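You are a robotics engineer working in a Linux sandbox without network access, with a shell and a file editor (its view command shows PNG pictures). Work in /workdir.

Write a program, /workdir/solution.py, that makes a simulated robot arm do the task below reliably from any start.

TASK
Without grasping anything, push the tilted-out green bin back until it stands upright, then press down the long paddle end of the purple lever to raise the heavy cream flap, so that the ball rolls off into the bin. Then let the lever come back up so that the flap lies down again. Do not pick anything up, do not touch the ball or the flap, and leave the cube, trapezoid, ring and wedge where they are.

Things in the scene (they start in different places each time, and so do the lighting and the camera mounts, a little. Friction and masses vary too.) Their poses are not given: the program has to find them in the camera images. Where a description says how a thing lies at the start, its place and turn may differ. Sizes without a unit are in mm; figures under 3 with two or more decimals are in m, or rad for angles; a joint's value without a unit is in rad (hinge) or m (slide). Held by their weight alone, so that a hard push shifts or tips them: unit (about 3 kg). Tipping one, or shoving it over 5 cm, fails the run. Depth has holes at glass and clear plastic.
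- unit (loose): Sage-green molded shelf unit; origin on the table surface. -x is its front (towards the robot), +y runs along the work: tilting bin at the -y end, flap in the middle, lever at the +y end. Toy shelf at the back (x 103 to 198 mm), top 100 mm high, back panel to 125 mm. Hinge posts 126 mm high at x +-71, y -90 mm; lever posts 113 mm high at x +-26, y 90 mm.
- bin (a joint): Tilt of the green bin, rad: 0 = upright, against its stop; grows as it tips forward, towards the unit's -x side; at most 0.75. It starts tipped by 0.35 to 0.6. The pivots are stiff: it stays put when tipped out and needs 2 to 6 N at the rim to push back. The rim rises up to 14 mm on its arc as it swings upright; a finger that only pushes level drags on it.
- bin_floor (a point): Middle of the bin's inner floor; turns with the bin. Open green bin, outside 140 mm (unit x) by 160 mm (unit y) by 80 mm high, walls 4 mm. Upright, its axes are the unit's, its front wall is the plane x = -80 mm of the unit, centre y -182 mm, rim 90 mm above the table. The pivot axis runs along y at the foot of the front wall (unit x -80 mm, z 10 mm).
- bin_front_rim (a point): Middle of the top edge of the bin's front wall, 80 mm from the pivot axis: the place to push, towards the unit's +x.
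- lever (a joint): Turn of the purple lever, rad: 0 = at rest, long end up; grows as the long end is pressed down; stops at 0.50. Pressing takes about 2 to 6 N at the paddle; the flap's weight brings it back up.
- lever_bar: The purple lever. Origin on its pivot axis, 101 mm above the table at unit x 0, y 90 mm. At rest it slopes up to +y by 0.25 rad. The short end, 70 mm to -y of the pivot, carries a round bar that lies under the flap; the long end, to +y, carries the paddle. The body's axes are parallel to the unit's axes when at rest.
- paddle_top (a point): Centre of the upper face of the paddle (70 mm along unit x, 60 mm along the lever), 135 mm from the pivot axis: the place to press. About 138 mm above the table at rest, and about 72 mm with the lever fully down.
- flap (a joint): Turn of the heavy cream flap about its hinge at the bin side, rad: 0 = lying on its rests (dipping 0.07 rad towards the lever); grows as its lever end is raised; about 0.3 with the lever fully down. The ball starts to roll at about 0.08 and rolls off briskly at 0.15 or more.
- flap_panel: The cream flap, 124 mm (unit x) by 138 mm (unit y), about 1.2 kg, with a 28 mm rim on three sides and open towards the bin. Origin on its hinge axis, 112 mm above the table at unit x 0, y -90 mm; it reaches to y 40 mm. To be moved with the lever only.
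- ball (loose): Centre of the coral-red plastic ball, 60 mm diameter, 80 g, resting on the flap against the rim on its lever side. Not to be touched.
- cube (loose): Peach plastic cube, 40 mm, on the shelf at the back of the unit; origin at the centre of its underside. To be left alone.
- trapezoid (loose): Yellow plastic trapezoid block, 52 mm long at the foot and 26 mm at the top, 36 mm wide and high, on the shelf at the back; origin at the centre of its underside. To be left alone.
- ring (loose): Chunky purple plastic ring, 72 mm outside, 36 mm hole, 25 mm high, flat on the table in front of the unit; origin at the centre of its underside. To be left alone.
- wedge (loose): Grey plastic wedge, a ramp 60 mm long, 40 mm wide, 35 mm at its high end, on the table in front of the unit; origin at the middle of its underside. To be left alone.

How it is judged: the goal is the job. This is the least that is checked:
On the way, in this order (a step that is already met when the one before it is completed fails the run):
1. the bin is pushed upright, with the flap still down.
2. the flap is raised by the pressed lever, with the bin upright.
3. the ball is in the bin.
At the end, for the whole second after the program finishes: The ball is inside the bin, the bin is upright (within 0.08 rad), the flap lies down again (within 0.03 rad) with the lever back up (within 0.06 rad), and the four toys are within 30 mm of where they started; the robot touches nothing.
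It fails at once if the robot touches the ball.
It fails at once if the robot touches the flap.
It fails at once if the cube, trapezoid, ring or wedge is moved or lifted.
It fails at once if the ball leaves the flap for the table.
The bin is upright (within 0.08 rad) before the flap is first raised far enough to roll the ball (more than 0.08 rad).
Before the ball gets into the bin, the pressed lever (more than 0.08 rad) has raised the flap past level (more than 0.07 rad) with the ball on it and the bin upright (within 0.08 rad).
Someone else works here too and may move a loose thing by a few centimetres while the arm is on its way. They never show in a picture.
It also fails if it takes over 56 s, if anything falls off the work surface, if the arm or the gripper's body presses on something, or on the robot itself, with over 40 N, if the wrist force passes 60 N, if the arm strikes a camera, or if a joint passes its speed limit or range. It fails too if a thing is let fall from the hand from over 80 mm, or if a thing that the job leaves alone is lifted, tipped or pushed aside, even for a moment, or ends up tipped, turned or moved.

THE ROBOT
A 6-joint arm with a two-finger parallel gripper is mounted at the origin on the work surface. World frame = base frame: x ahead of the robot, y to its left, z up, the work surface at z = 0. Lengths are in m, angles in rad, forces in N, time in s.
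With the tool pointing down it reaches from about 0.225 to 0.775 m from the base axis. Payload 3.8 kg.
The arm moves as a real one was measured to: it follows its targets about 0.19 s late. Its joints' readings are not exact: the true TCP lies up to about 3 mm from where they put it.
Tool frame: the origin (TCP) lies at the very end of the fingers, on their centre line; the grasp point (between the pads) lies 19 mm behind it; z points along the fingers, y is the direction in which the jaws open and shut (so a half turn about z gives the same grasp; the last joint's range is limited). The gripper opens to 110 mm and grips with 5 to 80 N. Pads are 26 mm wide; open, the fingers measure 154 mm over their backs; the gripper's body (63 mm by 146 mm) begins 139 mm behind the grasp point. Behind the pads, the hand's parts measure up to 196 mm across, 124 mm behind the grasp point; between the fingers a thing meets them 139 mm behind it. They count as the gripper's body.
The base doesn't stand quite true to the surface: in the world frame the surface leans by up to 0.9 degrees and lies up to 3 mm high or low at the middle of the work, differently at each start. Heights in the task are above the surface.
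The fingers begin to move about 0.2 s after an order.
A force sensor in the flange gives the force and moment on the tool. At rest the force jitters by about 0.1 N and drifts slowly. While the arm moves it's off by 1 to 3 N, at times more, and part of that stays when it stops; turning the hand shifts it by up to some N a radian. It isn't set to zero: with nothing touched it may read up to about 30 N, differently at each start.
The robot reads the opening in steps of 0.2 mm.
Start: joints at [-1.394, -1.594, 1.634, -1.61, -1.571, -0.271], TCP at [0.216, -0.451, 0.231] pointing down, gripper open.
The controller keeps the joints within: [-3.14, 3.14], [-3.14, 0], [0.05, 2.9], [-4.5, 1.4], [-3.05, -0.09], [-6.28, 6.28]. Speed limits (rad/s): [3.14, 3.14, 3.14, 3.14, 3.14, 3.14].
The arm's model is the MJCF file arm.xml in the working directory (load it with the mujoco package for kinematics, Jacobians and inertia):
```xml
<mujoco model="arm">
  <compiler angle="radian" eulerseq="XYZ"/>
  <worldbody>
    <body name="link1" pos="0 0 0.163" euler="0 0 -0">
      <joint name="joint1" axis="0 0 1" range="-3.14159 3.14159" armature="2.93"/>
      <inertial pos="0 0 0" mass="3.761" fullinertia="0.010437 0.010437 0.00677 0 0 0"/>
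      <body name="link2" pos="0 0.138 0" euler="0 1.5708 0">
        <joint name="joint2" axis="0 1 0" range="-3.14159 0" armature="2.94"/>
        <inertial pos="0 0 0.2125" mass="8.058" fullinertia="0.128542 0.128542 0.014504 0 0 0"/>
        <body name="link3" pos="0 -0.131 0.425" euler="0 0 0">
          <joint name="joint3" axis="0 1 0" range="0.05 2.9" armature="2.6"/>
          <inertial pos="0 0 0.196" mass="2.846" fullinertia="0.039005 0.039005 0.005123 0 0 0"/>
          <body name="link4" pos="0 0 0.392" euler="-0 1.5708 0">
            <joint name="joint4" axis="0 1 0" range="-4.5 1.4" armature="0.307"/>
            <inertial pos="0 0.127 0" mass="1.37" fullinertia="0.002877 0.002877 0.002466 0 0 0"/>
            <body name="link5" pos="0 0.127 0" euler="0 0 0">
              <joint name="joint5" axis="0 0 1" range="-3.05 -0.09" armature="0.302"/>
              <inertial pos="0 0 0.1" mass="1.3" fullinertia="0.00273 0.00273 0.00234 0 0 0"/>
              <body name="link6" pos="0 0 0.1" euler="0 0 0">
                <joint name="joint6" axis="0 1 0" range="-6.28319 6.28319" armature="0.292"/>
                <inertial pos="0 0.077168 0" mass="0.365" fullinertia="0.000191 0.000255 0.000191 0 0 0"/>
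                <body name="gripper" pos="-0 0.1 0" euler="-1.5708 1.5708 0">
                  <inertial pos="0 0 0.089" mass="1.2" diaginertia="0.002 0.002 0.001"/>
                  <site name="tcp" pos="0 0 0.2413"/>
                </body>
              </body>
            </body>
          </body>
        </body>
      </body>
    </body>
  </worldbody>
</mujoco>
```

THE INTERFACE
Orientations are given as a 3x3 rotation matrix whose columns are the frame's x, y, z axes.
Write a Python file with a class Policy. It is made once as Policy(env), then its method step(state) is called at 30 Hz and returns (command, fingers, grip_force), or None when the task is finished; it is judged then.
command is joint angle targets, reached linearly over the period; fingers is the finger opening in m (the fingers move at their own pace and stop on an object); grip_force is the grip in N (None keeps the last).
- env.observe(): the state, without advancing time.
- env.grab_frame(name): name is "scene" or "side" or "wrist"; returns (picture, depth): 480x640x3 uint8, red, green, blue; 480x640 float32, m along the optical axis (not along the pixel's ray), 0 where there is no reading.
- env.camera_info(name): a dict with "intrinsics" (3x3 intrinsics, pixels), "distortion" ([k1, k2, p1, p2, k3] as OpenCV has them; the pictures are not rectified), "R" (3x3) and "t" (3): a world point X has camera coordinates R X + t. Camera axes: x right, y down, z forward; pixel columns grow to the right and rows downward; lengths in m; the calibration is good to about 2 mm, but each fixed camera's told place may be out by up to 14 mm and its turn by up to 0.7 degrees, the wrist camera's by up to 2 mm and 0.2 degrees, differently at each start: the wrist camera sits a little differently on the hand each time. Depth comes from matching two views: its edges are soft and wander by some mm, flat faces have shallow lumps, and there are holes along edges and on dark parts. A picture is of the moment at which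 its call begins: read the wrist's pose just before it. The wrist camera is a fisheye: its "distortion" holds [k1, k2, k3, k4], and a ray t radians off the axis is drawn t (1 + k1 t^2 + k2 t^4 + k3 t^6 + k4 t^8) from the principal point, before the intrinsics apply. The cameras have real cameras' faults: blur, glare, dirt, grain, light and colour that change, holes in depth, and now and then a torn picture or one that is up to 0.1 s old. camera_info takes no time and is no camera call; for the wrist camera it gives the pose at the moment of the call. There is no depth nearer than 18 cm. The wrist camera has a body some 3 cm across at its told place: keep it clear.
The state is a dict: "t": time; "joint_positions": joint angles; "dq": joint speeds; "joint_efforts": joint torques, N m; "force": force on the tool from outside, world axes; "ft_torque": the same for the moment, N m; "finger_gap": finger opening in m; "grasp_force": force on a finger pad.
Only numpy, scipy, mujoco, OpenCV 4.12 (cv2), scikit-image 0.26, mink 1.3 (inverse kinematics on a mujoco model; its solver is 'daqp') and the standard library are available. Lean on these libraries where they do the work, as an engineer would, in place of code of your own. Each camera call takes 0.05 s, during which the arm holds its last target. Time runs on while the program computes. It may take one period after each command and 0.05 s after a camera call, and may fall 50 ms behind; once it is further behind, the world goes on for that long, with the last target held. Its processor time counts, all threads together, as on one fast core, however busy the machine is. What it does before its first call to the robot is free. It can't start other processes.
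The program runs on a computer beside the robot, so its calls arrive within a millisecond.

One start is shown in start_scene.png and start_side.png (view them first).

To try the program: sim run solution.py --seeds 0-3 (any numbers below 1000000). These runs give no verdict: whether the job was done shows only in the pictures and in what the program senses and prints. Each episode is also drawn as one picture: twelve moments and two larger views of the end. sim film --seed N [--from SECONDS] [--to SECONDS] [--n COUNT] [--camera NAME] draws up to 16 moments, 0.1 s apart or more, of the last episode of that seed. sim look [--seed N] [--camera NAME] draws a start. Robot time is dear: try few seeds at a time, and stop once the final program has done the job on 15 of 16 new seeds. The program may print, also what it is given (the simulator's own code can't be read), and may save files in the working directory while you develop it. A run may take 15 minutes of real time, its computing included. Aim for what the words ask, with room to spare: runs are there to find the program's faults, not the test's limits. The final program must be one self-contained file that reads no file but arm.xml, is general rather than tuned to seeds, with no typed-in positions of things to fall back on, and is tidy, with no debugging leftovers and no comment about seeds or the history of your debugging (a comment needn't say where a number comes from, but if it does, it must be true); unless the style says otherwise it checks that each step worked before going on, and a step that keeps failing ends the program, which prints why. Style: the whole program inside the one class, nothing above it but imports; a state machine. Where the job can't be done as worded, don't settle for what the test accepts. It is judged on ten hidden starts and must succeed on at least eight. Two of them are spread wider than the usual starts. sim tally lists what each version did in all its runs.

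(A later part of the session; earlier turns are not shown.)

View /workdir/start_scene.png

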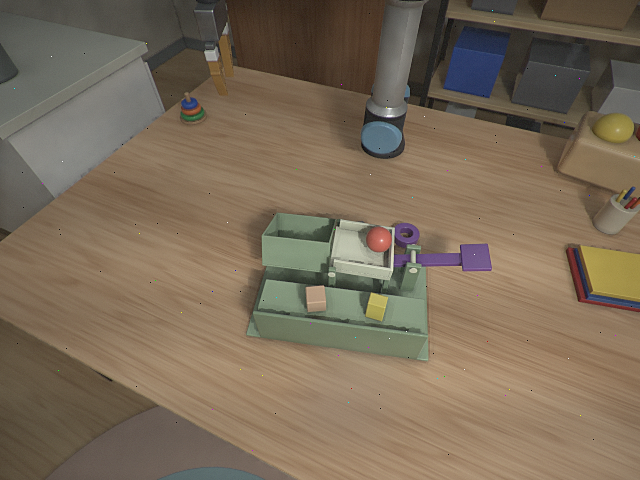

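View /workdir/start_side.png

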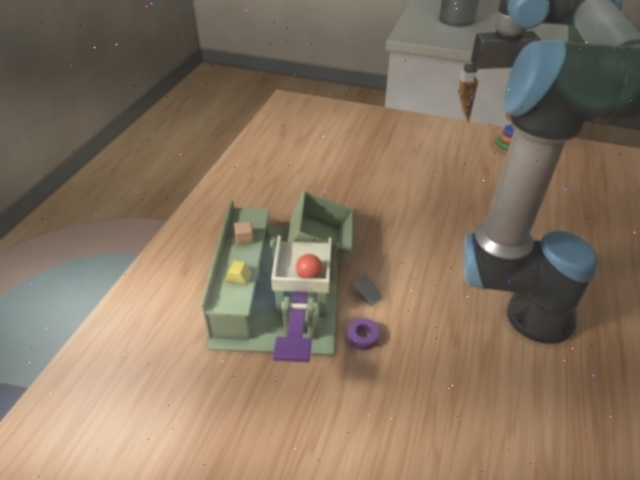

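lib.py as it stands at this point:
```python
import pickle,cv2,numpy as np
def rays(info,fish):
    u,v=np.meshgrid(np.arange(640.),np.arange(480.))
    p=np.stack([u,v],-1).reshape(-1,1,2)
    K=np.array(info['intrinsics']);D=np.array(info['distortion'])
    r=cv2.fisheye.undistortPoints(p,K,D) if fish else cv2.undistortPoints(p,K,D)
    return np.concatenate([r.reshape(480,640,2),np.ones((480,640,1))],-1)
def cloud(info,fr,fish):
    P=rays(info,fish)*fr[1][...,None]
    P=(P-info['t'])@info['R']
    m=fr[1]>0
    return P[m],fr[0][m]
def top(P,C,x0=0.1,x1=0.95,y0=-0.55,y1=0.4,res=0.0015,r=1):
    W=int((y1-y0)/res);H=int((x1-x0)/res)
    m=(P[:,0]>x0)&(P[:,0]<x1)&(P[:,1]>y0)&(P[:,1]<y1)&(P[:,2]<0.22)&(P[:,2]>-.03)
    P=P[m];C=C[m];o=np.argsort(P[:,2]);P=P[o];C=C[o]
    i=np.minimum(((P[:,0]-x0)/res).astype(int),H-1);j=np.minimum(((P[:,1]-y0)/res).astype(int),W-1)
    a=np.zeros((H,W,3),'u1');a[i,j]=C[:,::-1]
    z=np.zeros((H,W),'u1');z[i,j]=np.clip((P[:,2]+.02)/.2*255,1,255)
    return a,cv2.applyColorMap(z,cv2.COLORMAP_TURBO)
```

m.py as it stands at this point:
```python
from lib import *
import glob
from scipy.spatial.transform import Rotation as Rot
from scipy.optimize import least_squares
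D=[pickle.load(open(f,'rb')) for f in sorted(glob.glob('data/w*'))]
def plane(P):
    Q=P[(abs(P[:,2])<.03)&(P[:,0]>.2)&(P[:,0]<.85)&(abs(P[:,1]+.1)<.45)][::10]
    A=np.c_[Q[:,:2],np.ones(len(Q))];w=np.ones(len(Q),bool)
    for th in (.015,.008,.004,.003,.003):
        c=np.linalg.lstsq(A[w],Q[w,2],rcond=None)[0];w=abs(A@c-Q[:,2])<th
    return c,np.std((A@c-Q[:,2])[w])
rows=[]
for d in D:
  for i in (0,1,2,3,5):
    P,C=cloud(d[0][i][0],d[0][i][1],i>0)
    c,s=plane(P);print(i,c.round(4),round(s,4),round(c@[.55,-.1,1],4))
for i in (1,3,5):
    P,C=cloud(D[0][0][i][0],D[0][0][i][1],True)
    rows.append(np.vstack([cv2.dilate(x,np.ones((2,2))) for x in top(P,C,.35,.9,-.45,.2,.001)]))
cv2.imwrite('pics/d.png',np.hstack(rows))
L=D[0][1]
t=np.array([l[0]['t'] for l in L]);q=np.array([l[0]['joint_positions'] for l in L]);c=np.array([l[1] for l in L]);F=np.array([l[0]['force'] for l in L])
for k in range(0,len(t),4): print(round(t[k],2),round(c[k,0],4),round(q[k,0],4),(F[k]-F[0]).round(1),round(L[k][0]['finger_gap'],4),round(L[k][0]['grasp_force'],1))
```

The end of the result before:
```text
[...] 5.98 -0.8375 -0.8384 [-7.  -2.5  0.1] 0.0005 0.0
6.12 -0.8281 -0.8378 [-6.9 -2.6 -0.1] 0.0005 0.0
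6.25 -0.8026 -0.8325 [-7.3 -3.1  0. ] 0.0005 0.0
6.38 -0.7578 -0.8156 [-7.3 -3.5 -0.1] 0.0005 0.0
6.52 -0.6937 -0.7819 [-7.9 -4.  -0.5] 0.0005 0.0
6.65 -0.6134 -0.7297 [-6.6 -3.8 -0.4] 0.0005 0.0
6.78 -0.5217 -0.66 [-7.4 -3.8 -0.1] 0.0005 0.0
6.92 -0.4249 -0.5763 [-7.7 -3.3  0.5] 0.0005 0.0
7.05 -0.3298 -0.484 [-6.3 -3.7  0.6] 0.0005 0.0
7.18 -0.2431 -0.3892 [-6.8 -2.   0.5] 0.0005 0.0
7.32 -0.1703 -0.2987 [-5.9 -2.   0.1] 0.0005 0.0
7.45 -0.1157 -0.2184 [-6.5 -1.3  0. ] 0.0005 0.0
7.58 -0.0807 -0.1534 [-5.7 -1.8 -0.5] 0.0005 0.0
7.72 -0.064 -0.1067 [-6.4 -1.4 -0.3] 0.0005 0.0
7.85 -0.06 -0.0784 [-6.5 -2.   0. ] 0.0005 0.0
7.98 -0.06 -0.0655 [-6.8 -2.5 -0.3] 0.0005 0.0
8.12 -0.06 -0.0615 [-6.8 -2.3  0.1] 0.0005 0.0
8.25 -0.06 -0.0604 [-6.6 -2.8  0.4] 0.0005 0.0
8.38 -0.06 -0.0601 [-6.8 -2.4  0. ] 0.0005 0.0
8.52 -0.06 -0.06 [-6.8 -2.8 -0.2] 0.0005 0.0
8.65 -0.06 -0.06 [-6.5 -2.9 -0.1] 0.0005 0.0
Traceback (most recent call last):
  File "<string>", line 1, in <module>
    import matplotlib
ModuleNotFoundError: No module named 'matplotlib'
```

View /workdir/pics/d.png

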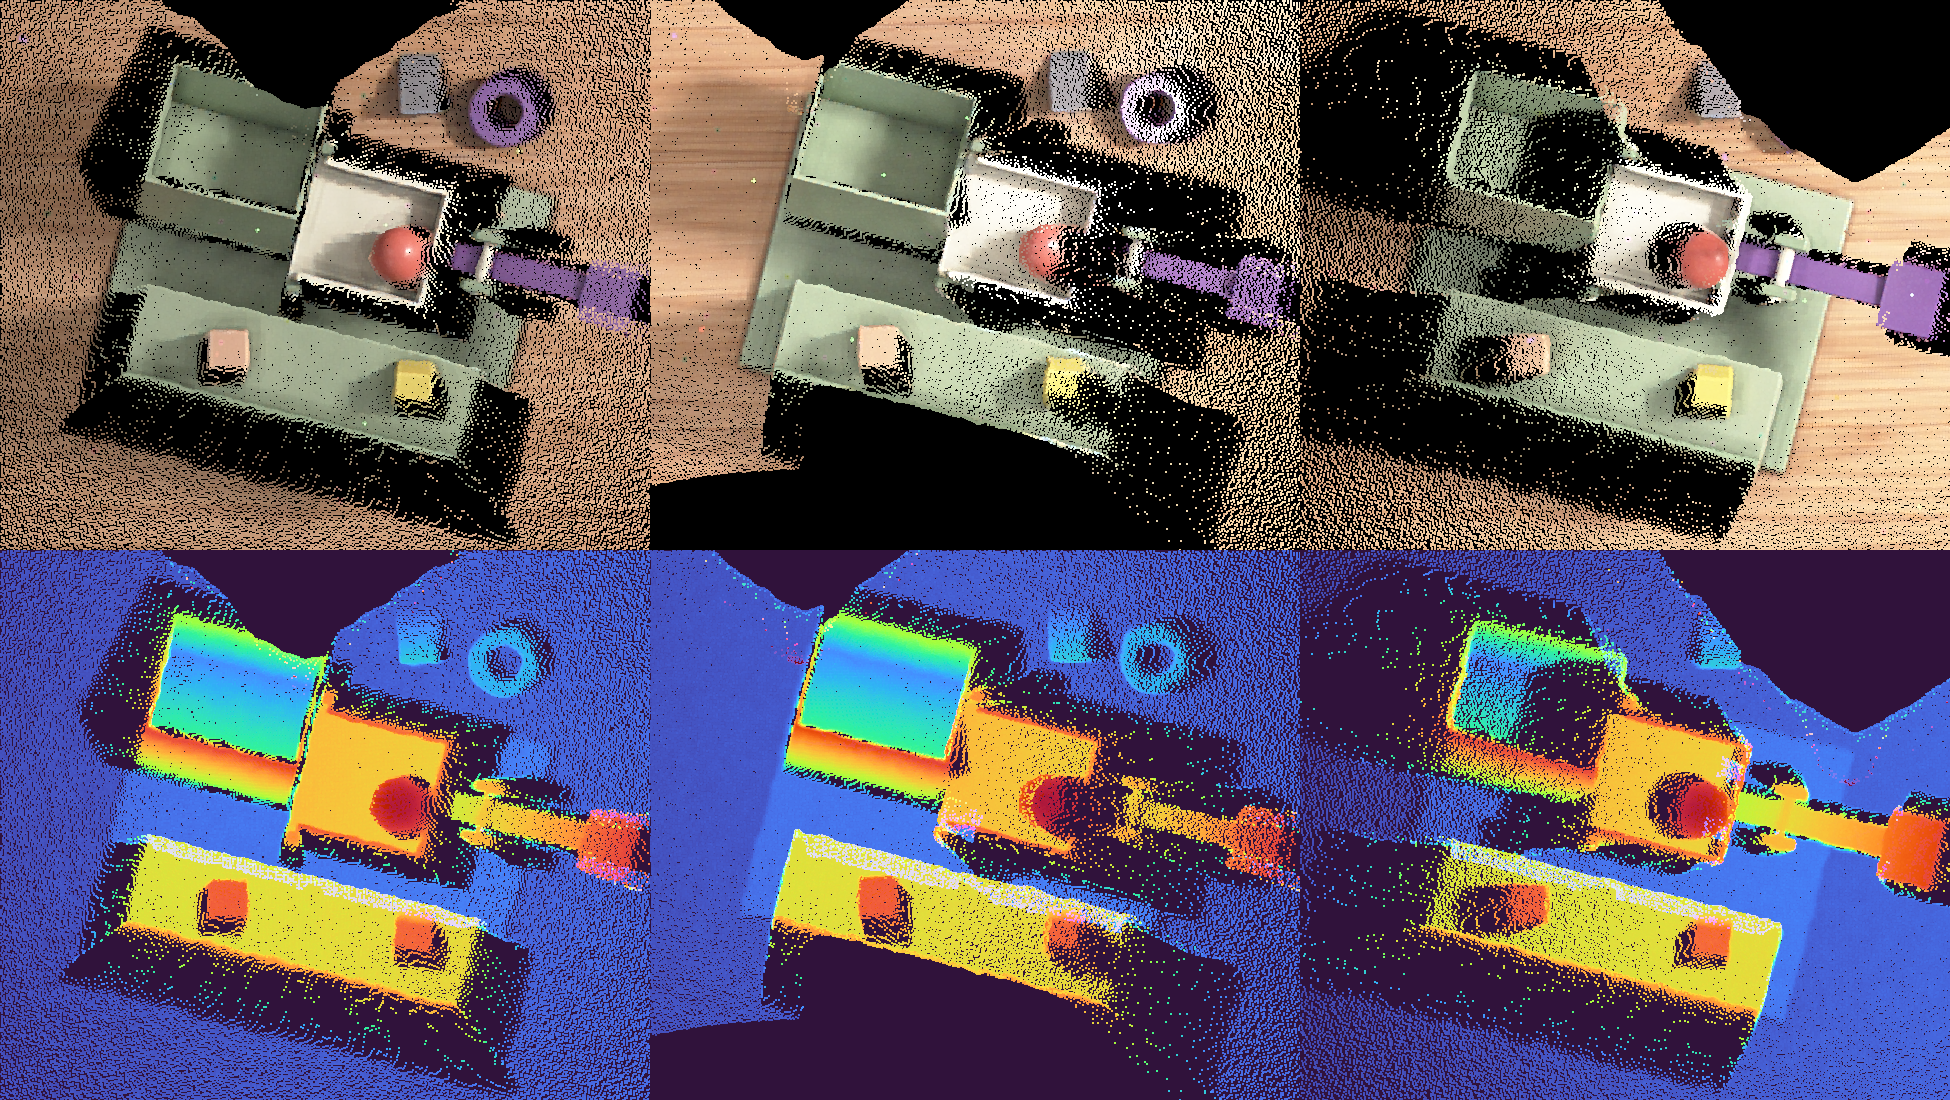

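```bash
cd /workdir; cat > solution.py <<'E'
import cv2
import mink
import mujoco
import numpy as np
from scipy.optimize import least_squares
from scipy.spatial.transform import Rotation


class Policy:
    """Pushes the bin upright, then presses the lever so the ball rolls into it.

    A state machine: every state is a generator that yields once per control
    period and returns the name of the next state.

        locate -> survey -> reach_bin -> push_bin -> survey
                         -> reach_paddle -> press_paddle -> survey
                         -> done | failed

    `survey` looks at the whole unit from above, so it both checks the last
    step and picks the next. The unit's pose and joint angles come from fitting
    a box model to depth pictures. The shut fingers do the pushing. Positions
    are in the unit's frame, in metres, unless they are called world.
    """

    class Failure(Exception):
        """Ends the program; its text says why."""

    # The unit's parts. The moving ones turn about (pivot, axis) by their joint
    # angle plus an offset, and their boxes are given relative to the pivot.
    BODY, BIN, LEVER, FLAP = range(4)
    PIVOTS = np.array([[0, 0, 0], [-.080, -.182, .010], [0, .090, .101], [0, -.090, .112]])
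    AXES = np.array([[0., 0, 1], [0, -1, 0], [-1, 0, 0], [1, 0, 0]])
    ANGLE_OFFSETS = np.array([0, 0, -.25, -.07])
    BOXES = (  # part, x range, y range, z range, in mm
        (BODY, (-85, 200), (-270, 140), (0, 8)),      # base plate
        (BODY, (103, 198), (-225, 120), (94, 100)),   # shelf
        (BODY, (192, 198), (-225, 120), (8, 125)),    # back panel
        (BODY, (106, 192), (114, 120), (8, 94)),      # shelf ends
        (BODY, (106, 192), (-225, -219), (8, 94)),
        (BODY, (65, 77), (-100, -80), (8, 126)),      # hinge posts
        (BODY, (-77, -65), (-100, -80), (8, 126)),
        (BODY, (20, 32), (78, 102), (8, 113)),        # lever posts
        (BODY, (-32, -20), (78, 102), (8, 113)),
        (BIN, (0, 140), (-80, 80), (0, 4)),           # floor
        (BIN, (0, 4), (-80, 80), (0, 80)),            # walls
        (BIN, (136, 140), (-80, 80), (0, 80)),
        (BIN, (0, 140), (-80, -76), (0, 80)),
        (BIN, (0, 140), (76, 80), (0, 80)),
        (LEVER, (-16, 16), (-70, 105), (-4, 4)),      # bar
        (LEVER, (-35, 35), (105, 165), (-4, 4)),      # paddle
        (FLAP, (-62, 62), (-8, 130), (-4, 4)),        # panel
        (FLAP, (-62, -58), (-8, 130), (4, 32)),       # rims
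        (FLAP, (58, 62), (-8, 130), (4, 32)),
        (FLAP, (-62, 62), (126, 130), (4, 32)),
    )
    PIXEL_STEP = 2

    def __init__(self, env):
        self.env = env
        self._build_faces()
        self.rays = {}

    # ------------------------------------------------------------ perception

    def _build_faces(self):
        """Splits the boxes into faces: flat boxes with an outward normal."""
        faces = []
        for part, *ranges in self.BOXES:
            bounds = np.array(ranges).T / 1000
            for axis in range(3):
                for side, sign in enumerate((-1, 1)):
                    flat = bounds.copy()
                    flat[:, axis] = bounds[side, axis]
                    faces.append((part, *flat, sign * np.eye(3)[axis]))
        self.face_part, self.face_lo, self.face_hi, self.face_normal = map(np.array, zip(*faces))

    def _pixel_rays(self, camera, info):
        if camera not in self.rays:
            v, u = np.mgrid[0:480:self.PIXEL_STEP, 0:640:self.PIXEL_STEP]
            pixels = np.stack([u, v], -1).reshape(-1, 1, 2).astype(float)
            undistort = cv2.fisheye.undistortPoints if camera == "wrist" else cv2.undistortPoints
            xy = undistort(pixels, np.array(info["intrinsics"]), np.array(info["distortion"]))
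            self.rays[camera] = np.c_[xy.reshape(-1, 2), np.ones(len(xy))]
        return self.rays[camera]

    def _cloud(self, camera):
        """World points within the arm's reach, their colours and the camera's place."""
        info = self.env.camera_info(camera)
        picture, depth = self.env.grab_frame(camera)
        every = np.s_[::self.PIXEL_STEP, ::self.PIXEL_STEP]
        depth = depth[every].ravel()
        points = (self._pixel_rays(camera, info) * depth[:, None] - info["t"]) @ info["R"]
        reach = np.hypot(points[:, 0], points[:, 1])
        keep = (depth > 0) & (reach > .2) & (reach < 1.) & (points[:, 0] > .1)
        keep &= (points[:, 2] > -.05) & (points[:, 2] < .22)
        return points[keep], picture[every].reshape(-1, 3)[keep], -info["t"] @ info["R"]

    @staticmethod
    def _table_frame(points):
        """(rotation, origin) of the table's surface, or None if too little shows."""
        low = points[points[:, 2] < .04][::5]
        if len(low) < 200:
            return None
        design = np.c_[low[:, :2], np.ones(len(low))]
        plane = np.array([0, 0, np.median(low[:, 2])])
        for band in (.012, .006, .003, .002, .002):
            near = abs(design @ plane - low[:, 2]) < band
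            plane = np.linalg.lstsq(design[near], low[near, 2], rcond=None)[0]
        return Rotation.from_rotvec([plane[1], -plane[0], 0]).as_matrix(), np.array([0, 0, plane[2]])

    def _part_frames(self, pose):
        """Rotations and origins of the parts on the table.

        pose: x, y, z, yaw of the unit, then the bin, lever and flap angles.
        """
        turns = Rotation.from_rotvec(self.AXES * (pose[3:] + self.ANGLE_OFFSETS)[:, None]).as_matrix()
        turns[1:] = turns[0] @ turns[1:]
        return turns, pose[:3] + self.PIVOTS @ turns[0].T

    def _nearest_faces(self, pose, points, eye):
        """For each point, the nearest face turned towards the camera, and how far it is."""
        turns, origins = self._part_frames(pose)
        eye_local = np.einsum("pi,pij->pj", eye - origins, turns)[self.face_part]
        facing = np.flatnonzero(np.sum((eye_local - self.face_lo) * self.face_normal, 1) > 0)
        local = ((points - origins[:, None]) @ turns)[self.face_part[facing]]
        gap = local - np.clip(local, self.face_lo[facing, None], self.face_hi[facing, None])
        squared = np.einsum("fni,fni->fn", gap, gap)
        return facing[squared.argmin(0)], np.sqrt(squared.min(0))

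    def _refine(self, pose, points, eye, scales, free):
        """Robust iterative closest point over the first `free` entries of the pose."""
        pose = pose.copy()
        for scale in scales:
            face, distance = self._nearest_faces(pose, points, eye)
            weight = 1 / (1 + (distance[:, None] / scale) ** 2)
            part, lo, hi = self.face_part[face], self.face_lo[face], self.face_hi[face]

            def residuals(change):
                turns, origins = self._part_frames(pose + np.pad(change, (0, 7 - free)))
                local = np.einsum("ni,nij->nj", points - origins[part], turns[part])
                gaps = weight * (local - np.clip(local, lo, hi))
                return np.r_[gaps.ravel(), .03 * change]  # damping holds parts out of sight

            pose[:free] += least_squares(residuals, np.zeros(free), method="lm", ftol=.03).x
        return pose

    def _search(self, points):
        """Rough pose, by matching the unit's outline to a top view of the tall points."""
        cell, half = .01, 32
        tall = points[points[:, 2] > .06]
        edges = np.arange(-1., 1. + cell / 2, cell)
        top_view = (np.histogram2d(tall[:, 0], tall[:, 1], (edges, edges))[0] > 0).astype(np.float32)
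        best = (-np.inf, None)
        for yaw in np.arange(-1.5, 1.51, .1):
            pose = np.array([0, 0, 0, yaw, .45, 0, 0])
            outline = np.full((2 * half, 2 * half), -.5, np.float32)
            for turn, origin, part in zip(*self._part_frames(pose), range(4)):
                for face in np.flatnonzero((self.face_part == part) & (self.face_normal[:, 2] > 0)):
                    (x0, y0, z), (x1, y1, _) = self.face_lo[face], self.face_hi[face]
                    corners = np.array([[x0, y0, z], [x1, y0, z], [x1, y1, z], [x0, y1, z]]) @ turn.T + origin
                    if part != self.BODY or z > .06:
                        cv2.fillConvexPoly(outline, (corners[:, 1::-1] / cell + half).astype(np.int32), 1.)
            _, score, _, (column, row) = cv2.minMaxLoc(cv2.matchTemplate(top_view, outline, cv2.TM_CCORR))
            pose[:2] = edges[row + half], edges[column + half]
            best = max(best, (score, pose), key=lambda entry: entry[0])
        return best[1]
E
cat > m.py <<'E'
from lib import *
import glob,time
from solution import Policy
class Env:
    def camera_info(s,n): return s.f[0]
    def grab_frame(s,n): return s.f[1]
D=[pickle.load(open(f,'rb')) for f in sorted(glob.glob('data/w*'))]
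e=Env();p=Policy(e)
allp=[];allc=[];poses=[]
for d in D:
  for i in (0,1,2,3,5):
    e.f=d[0][i];t=time.process_time()
    P,C,eye=p._cloud('wrist' if i else 'scene');R,o=p._table_frame(P);Q=(P-o)@R;eye=(eye-o)@R
    t1=time.process_time()
    g=p._search(Q);t2=time.process_time()
    S=Q[(Q[:,2]>.012)&(np.linalg.norm(Q[:,:2]-g[:2],axis=1)<.36)];S=S[::max(1,len(S)//1500)]
    f=p._refine(g,S[::3],eye,[.03,.02,.015,.01,.007],5)
    f=p._refine(f,S,eye,[.005,.004,.003,.003,.003],7)
    dist=p._nearest_faces(f,S,eye)[1]
    print(i,g[[0,1,3]].round(2),f.round(4),(dist<.004).mean().round(2),np.round([t1-t,t2-t1,time.process_time()-t2],2))
    if i:
        P,C=cloud(*e.f[:2],True);Q=(P-o)@R;T,O=p._part_frames(f)
        allp.append([(Q-O[k])@T[k] for k in range(4)]);allc.append(C)
pickle.dump((allp,allc),open('data/u.pk','wb'))
def dens(k,sel,ax,lo,hi,res=.0005):
    P=np.vstack([a[k] for a in allp]);P=P[sel(P)]
    H=np.histogram2d(P[:,ax[1]],P[:,ax[0]],(np.arange(lo[1],hi[1],res),np.arange(lo[0],hi[0],res)))[0]
    im=cv2.cvtColor(np.clip(np.log1p(H)*60,0,255).astype('u1'),cv2.COLOR_GRAY2BGR)
    ov=im.copy()
    for b in p.BOXES:
        if b[0]==k:
            a,c=b[1+ax[0]],b[1+ax[1]]
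            cv2.rectangle(ov,(int((a[0]/1e3-lo[0])/res),int((c[0]/1e3-lo[1])/res)),(int((a[1]/1e3-lo[0])/res),int((c[1]/1e3-lo[1])/res)),(0,0,255))
    return cv2.addWeighted(im,.5,ov,.5,0)[::-1]
ims=[dens(0,lambda P:(P[:,2]>.09)&(P[:,2]<.13),(1,0),(-.3,-.12),(.27,.23)),
dens(0,lambda P:(P[:,2]>.004)&(P[:,2]<.012),(1,0),(-.3,-.12),(.27,.23)),
dens(0,lambda P:(P[:,1]>-.2)&(P[:,1]<.11),(0,2),(-.2,-.01),(.23,.19)),
dens(1,lambda P:abs(P[:,1])<.06,(0,2),(-.03,-.02),(.17,.1)),
dens(1,lambda P:(P[:,0]>.02)&(P[:,0]<.12),(1,2),(-.1,-.02),(.1,.1)),
dens(2,lambda P:abs(P[:,0])<.012,(1,2),(-.08,-.03),(.2,.03)),
dens(2,lambda P:abs(P[:,2])<.008,(1,0),(-.08,-.05),(.2,.05)),
dens(3,lambda P:abs(P[:,0])<.05,(1,2),(-.03,-.02),(.16,.08)),
dens(3,lambda P:(P[:,1]>.02)&(P[:,1]<.11),(0,2),(-.08,-.02),(.08,.08))]
c=np.zeros((1420,2000,3),'u1')
for im,(y,x) in zip(ims,[(0,0),(710,0),(0,1140),(410,1140),(410,1560),(670,1140),(810,1140),(1030,1140),(1030,1560)]):
    c[y:y+im.shape[0],x:x+im.shape[1]]=im[:,:2000-x]
cv2.imwrite('pics/d.png',c)
E
OMP_NUM_THREADS=1 OPENBLAS_NUM_THREADS=1 python m.py
```

View /workdir/pics/d.png

```text
0 [ 0.58 -0.06 -0.3 ] [ 5.836e-01 -5.580e-02 -3.000e-04 -2.842e-01  5.173e-01  3.900e-03
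 -3.030e-02] 0.62 [0.03 0.04 0.11]
1 [ 0.59 -0.05 -0.2 ] [ 5.915e-01 -5.260e-02 -4.000e-04 -2.565e-01  5.096e-01  7.100e-03
 -4.850e-02] 0.75 [0.02 0.03 0.09]
2 [ 0.59 -0.05 -0.2 ] [ 5.915e-01 -5.320e-02 -3.000e-04 -2.576e-01  5.111e-01  1.170e-02
 -4.720e-02] 0.75 [0.01 0.03 0.08]
3 [ 0.59 -0.05 -0.2 ] [ 5.885e-01 -5.250e-02 -4.000e-04 -2.589e-01  5.046e-01  2.110e-02
 -4.830e-02] 0.77 [0.01 0.03 0.07]
5 [ 0.6  -0.05 -0.2 ] [ 5.955e-01 -5.350e-02 -4.000e-04 -2.583e-01  5.078e-01  8.000e-03
 -4.100e-02] 0.7 [0.01 0.04 0.08]
0 [ 0.49 -0.03  0.2 ] [ 0.4929 -0.0299 -0.0008  0.2529  0.6281  0.0139 -0.0472] 0.64 [0.01 0.02 0.07]
1 [ 0.49 -0.03  0.3 ] [ 4.844e-01 -2.620e-02 -4.000e-04  2.649e-01  5.992e-01  1.240e-02
 -4.610e-02] 0.77 [0.01 0.02 0.06]
2 [ 0.49 -0.03  0.3 ] [ 4.841e-01 -2.560e-02 -4.000e-04  2.673e-01  6.048e-01  1.140e-02
 -5.040e-02] 0.79 [0.01 0.02 0.06]
3 [ 0.48 -0.03  0.3 ] [ 4.818e-01 -2.480e-02 -3.000e-04  2.613e-01  5.940e-01  1.220e-02
 -4.910e-02] 0.75 [0.01 0.02 0.06]
5 [ 0.49 -0.03  0.2 ] [ 4.874e-01 -2.650e-02 -3.000e-04  2.660e-01  5.840e-01 -2.100e-03
 -4.660e-02] 0.77 [0.01 0.02 0.06]
0 [ 0.56 -0.11 -0.2 ] [ 5.590e-01 -1.115e-01  1.000e-04 -2.340e-01  4.739e-01  1.510e-02
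 -3.650e-02] 0.62 [0.01 0.02 0.06]
1 [ 0.57 -0.12 -0.2 ] [ 5.678e-01 -1.185e-01 -2.000e-04 -2.166e-01  4.381e-01  8.700e-03
 -4.640e-02] 0.74 [0.01 0.02 0.05]
2 [ 0.57 -0.12 -0.2 ] [ 5.677e-01 -1.188e-01 -2.000e-04 -2.164e-01  4.412e-01  1.110e-02
 -4.480e-02] 0.74 [0.01 0.02 0.05]
3 [ 0.57 -0.12 -0.2 ] [ 5.652e-01 -1.175e-01 -3.000e-04 -2.164e-01  4.341e-01  9.900e-03
 -4.850e-02] 0.77 [0.01 0.03 0.05]
5 [ 0.57 -0.12 -0.2 ] [ 5.711e-01 -1.195e-01 -2.000e-04 -2.220e-01  4.176e-01  8.200e-03
 -4.010e-02] 0.67 [0.01 0.02 0.05]
```

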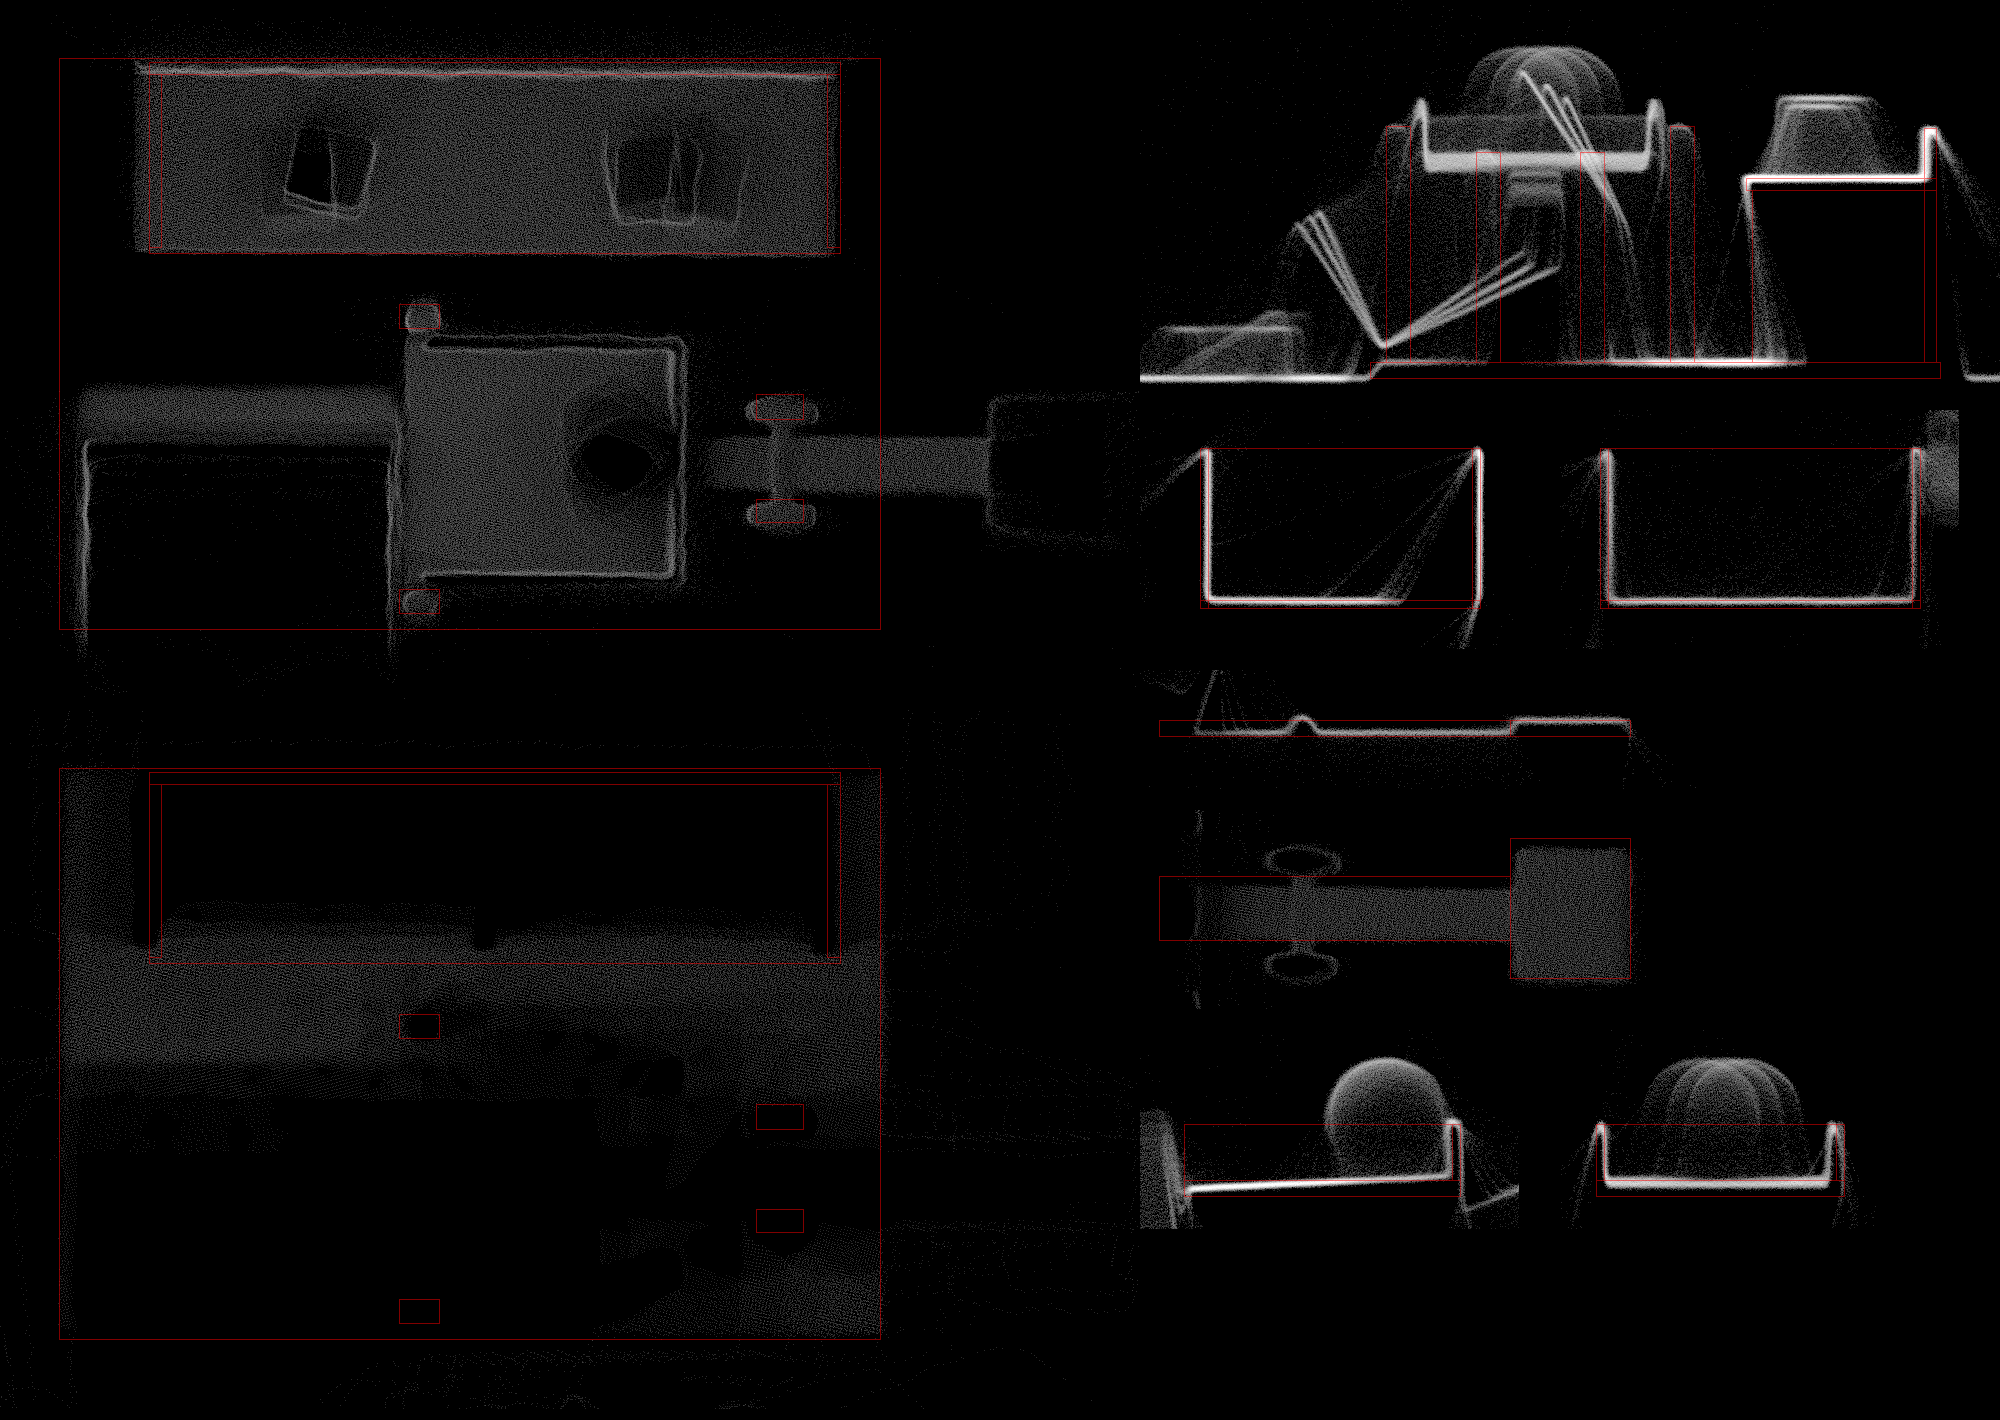

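```bash
cd /workdir; python - <<'E'
s=open('solution.py').read()
a=s.index("        (BODY, (-85");b=s.index("        (BIN, (0, 140), (-80, 80), (0, 4))")
s=s[:a]+'''        (BODY, (-85, 200), (-270, 140), (0, 8)),      # base plate
        (BODY, (103, 198), (-230, 120), (92, 100)),   # shelf
        (BODY, (192, 198), (-230, 120), (8, 125)),    # back panel
        (BODY, (103, 192), (112, 120), (8, 92)),      # shelf ends
        (BODY, (103, 192), (-230, -222), (8, 92)),
        (BODY, (65, 77), (-99, -81), (8, 126)),       # hinge posts
        (BODY, (-77, -65), (-99, -81), (8, 126)),
        (BODY, (20, 32), (76, 104), (8, 113)),        # lever posts
        (BODY, (-32, -20), (76, 104), (8, 113)),
'''+s[b:]
a=s.index("        (LEVER, (-16");b=s.index("    )\n    PIXEL")
s=s[:a]+'''        (LEVER, (-15, 15), (-70, 105), (-10, -2)),    # bar
        (LEVER, (-35, 35), (105, 165), (-4, 4)),      # paddle
        (FLAP, (-62, 62), (-8, 130), (-8, 0)),        # panel
        (FLAP, (-62, -57), (0, 130), (0, 28)),        # rims
        (FLAP, (57, 62), (0, 130), (0, 28)),
        (FLAP, (-62, 62), (125, 130), (0, 28)),
'''+s[b:]
open('solution.py','w').write(s)
E
sed -i 's/^from solution/np.set_printoptions(suppress=True,linewidth=200)\nfrom solution/; s/len(S)\/\/1500/len(S)\/\/2500/; s/\[.005,.004,.003,.003,.003\]/[.005,.004,.004,.003,.003,.003,.003,.003]/' m.py
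OMP_NUM_THREADS=1 OPENBLAS_NUM_THREADS=1 python m.py
```

View /workdir/pics/d.png

```text
0 [ 0.58 -0.06 -0.3 ] [ 0.5838 -0.0557 -0.0002 -0.285   0.513   0.0048  0.0118] 0.65 [0.03 0.03 0.31]
1 [ 0.59 -0.05 -0.2 ] [ 0.5912 -0.0521 -0.0001 -0.254   0.5102  0.0096  0.0003] 0.78 [0.02 0.03 0.18]
2 [ 0.59 -0.05 -0.2 ] [ 0.5913 -0.0521 -0.0001 -0.256   0.5068  0.0115  0.0019] 0.79 [0.01 0.03 0.16]
3 [ 0.59 -0.05 -0.2 ] [ 0.5885 -0.0523 -0.0001 -0.2582  0.5054  0.015   0.0011] 0.8 [0.01 0.04 0.15]
5 [ 0.6  -0.05 -0.2 ] [ 0.5955 -0.0526 -0.0001 -0.2533  0.5202  0.0084  0.0012] 0.76 [0.01 0.03 0.17]
0 [ 0.49 -0.03  0.2 ] [ 0.493  -0.0307 -0.0006  0.2529  0.6333  0.0179  0.0002] 0.68 [0.01 0.03 0.24]
1 [ 0.49 -0.03  0.3 ] [ 0.4837 -0.0253 -0.0001  0.2687  0.6048  0.0107  0.0032] 0.82 [0.01 0.04 0.14]
2 [ 0.49 -0.03  0.3 ] [ 0.4835 -0.0251 -0.0001  0.2682  0.5988  0.0111  0.0002] 0.82 [0.01 0.03 0.11]
3 [ 0.48 -0.03  0.3 ] [ 0.481  -0.0244 -0.0001  0.2645  0.5933  0.0111  0.0009] 0.79 [0.01 0.02 0.15]
5 [ 0.49 -0.03  0.2 ] [ 0.4872 -0.0262 -0.0001  0.267   0.5899 -0.0182  0.0019] 0.77 [0.01 0.02 0.14]
0 [ 0.56 -0.11 -0.2 ] [ 0.5588 -0.1117  0.0004 -0.2331  0.4805  0.0163  0.0063] 0.65 [0.01 0.02 0.16]
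1 [ 0.57 -0.12 -0.2 ] [ 0.5676 -0.1176  0.0001 -0.2154  0.4359  0.0092  0.0015] 0.78 [0.01 0.02 0.13]
2 [ 0.57 -0.12 -0.2 ] [ 0.5677 -0.1179  0.0001 -0.2162  0.4364  0.01    0.0029] 0.78 [0.01 0.03 0.14]
3 [ 0.57 -0.11 -0.2 ] [ 0.5649 -0.1171  0.0001 -0.2153  0.4303  0.0128  0.0036] 0.8 [0.01 0.02 0.13]
5 [ 0.57 -0.12 -0.2 ] [ 0.5709 -0.119   0.0001 -0.2238  0.4109  0.0092  0.0017] 0.74 [0.01 0.03 0.2 ]
```

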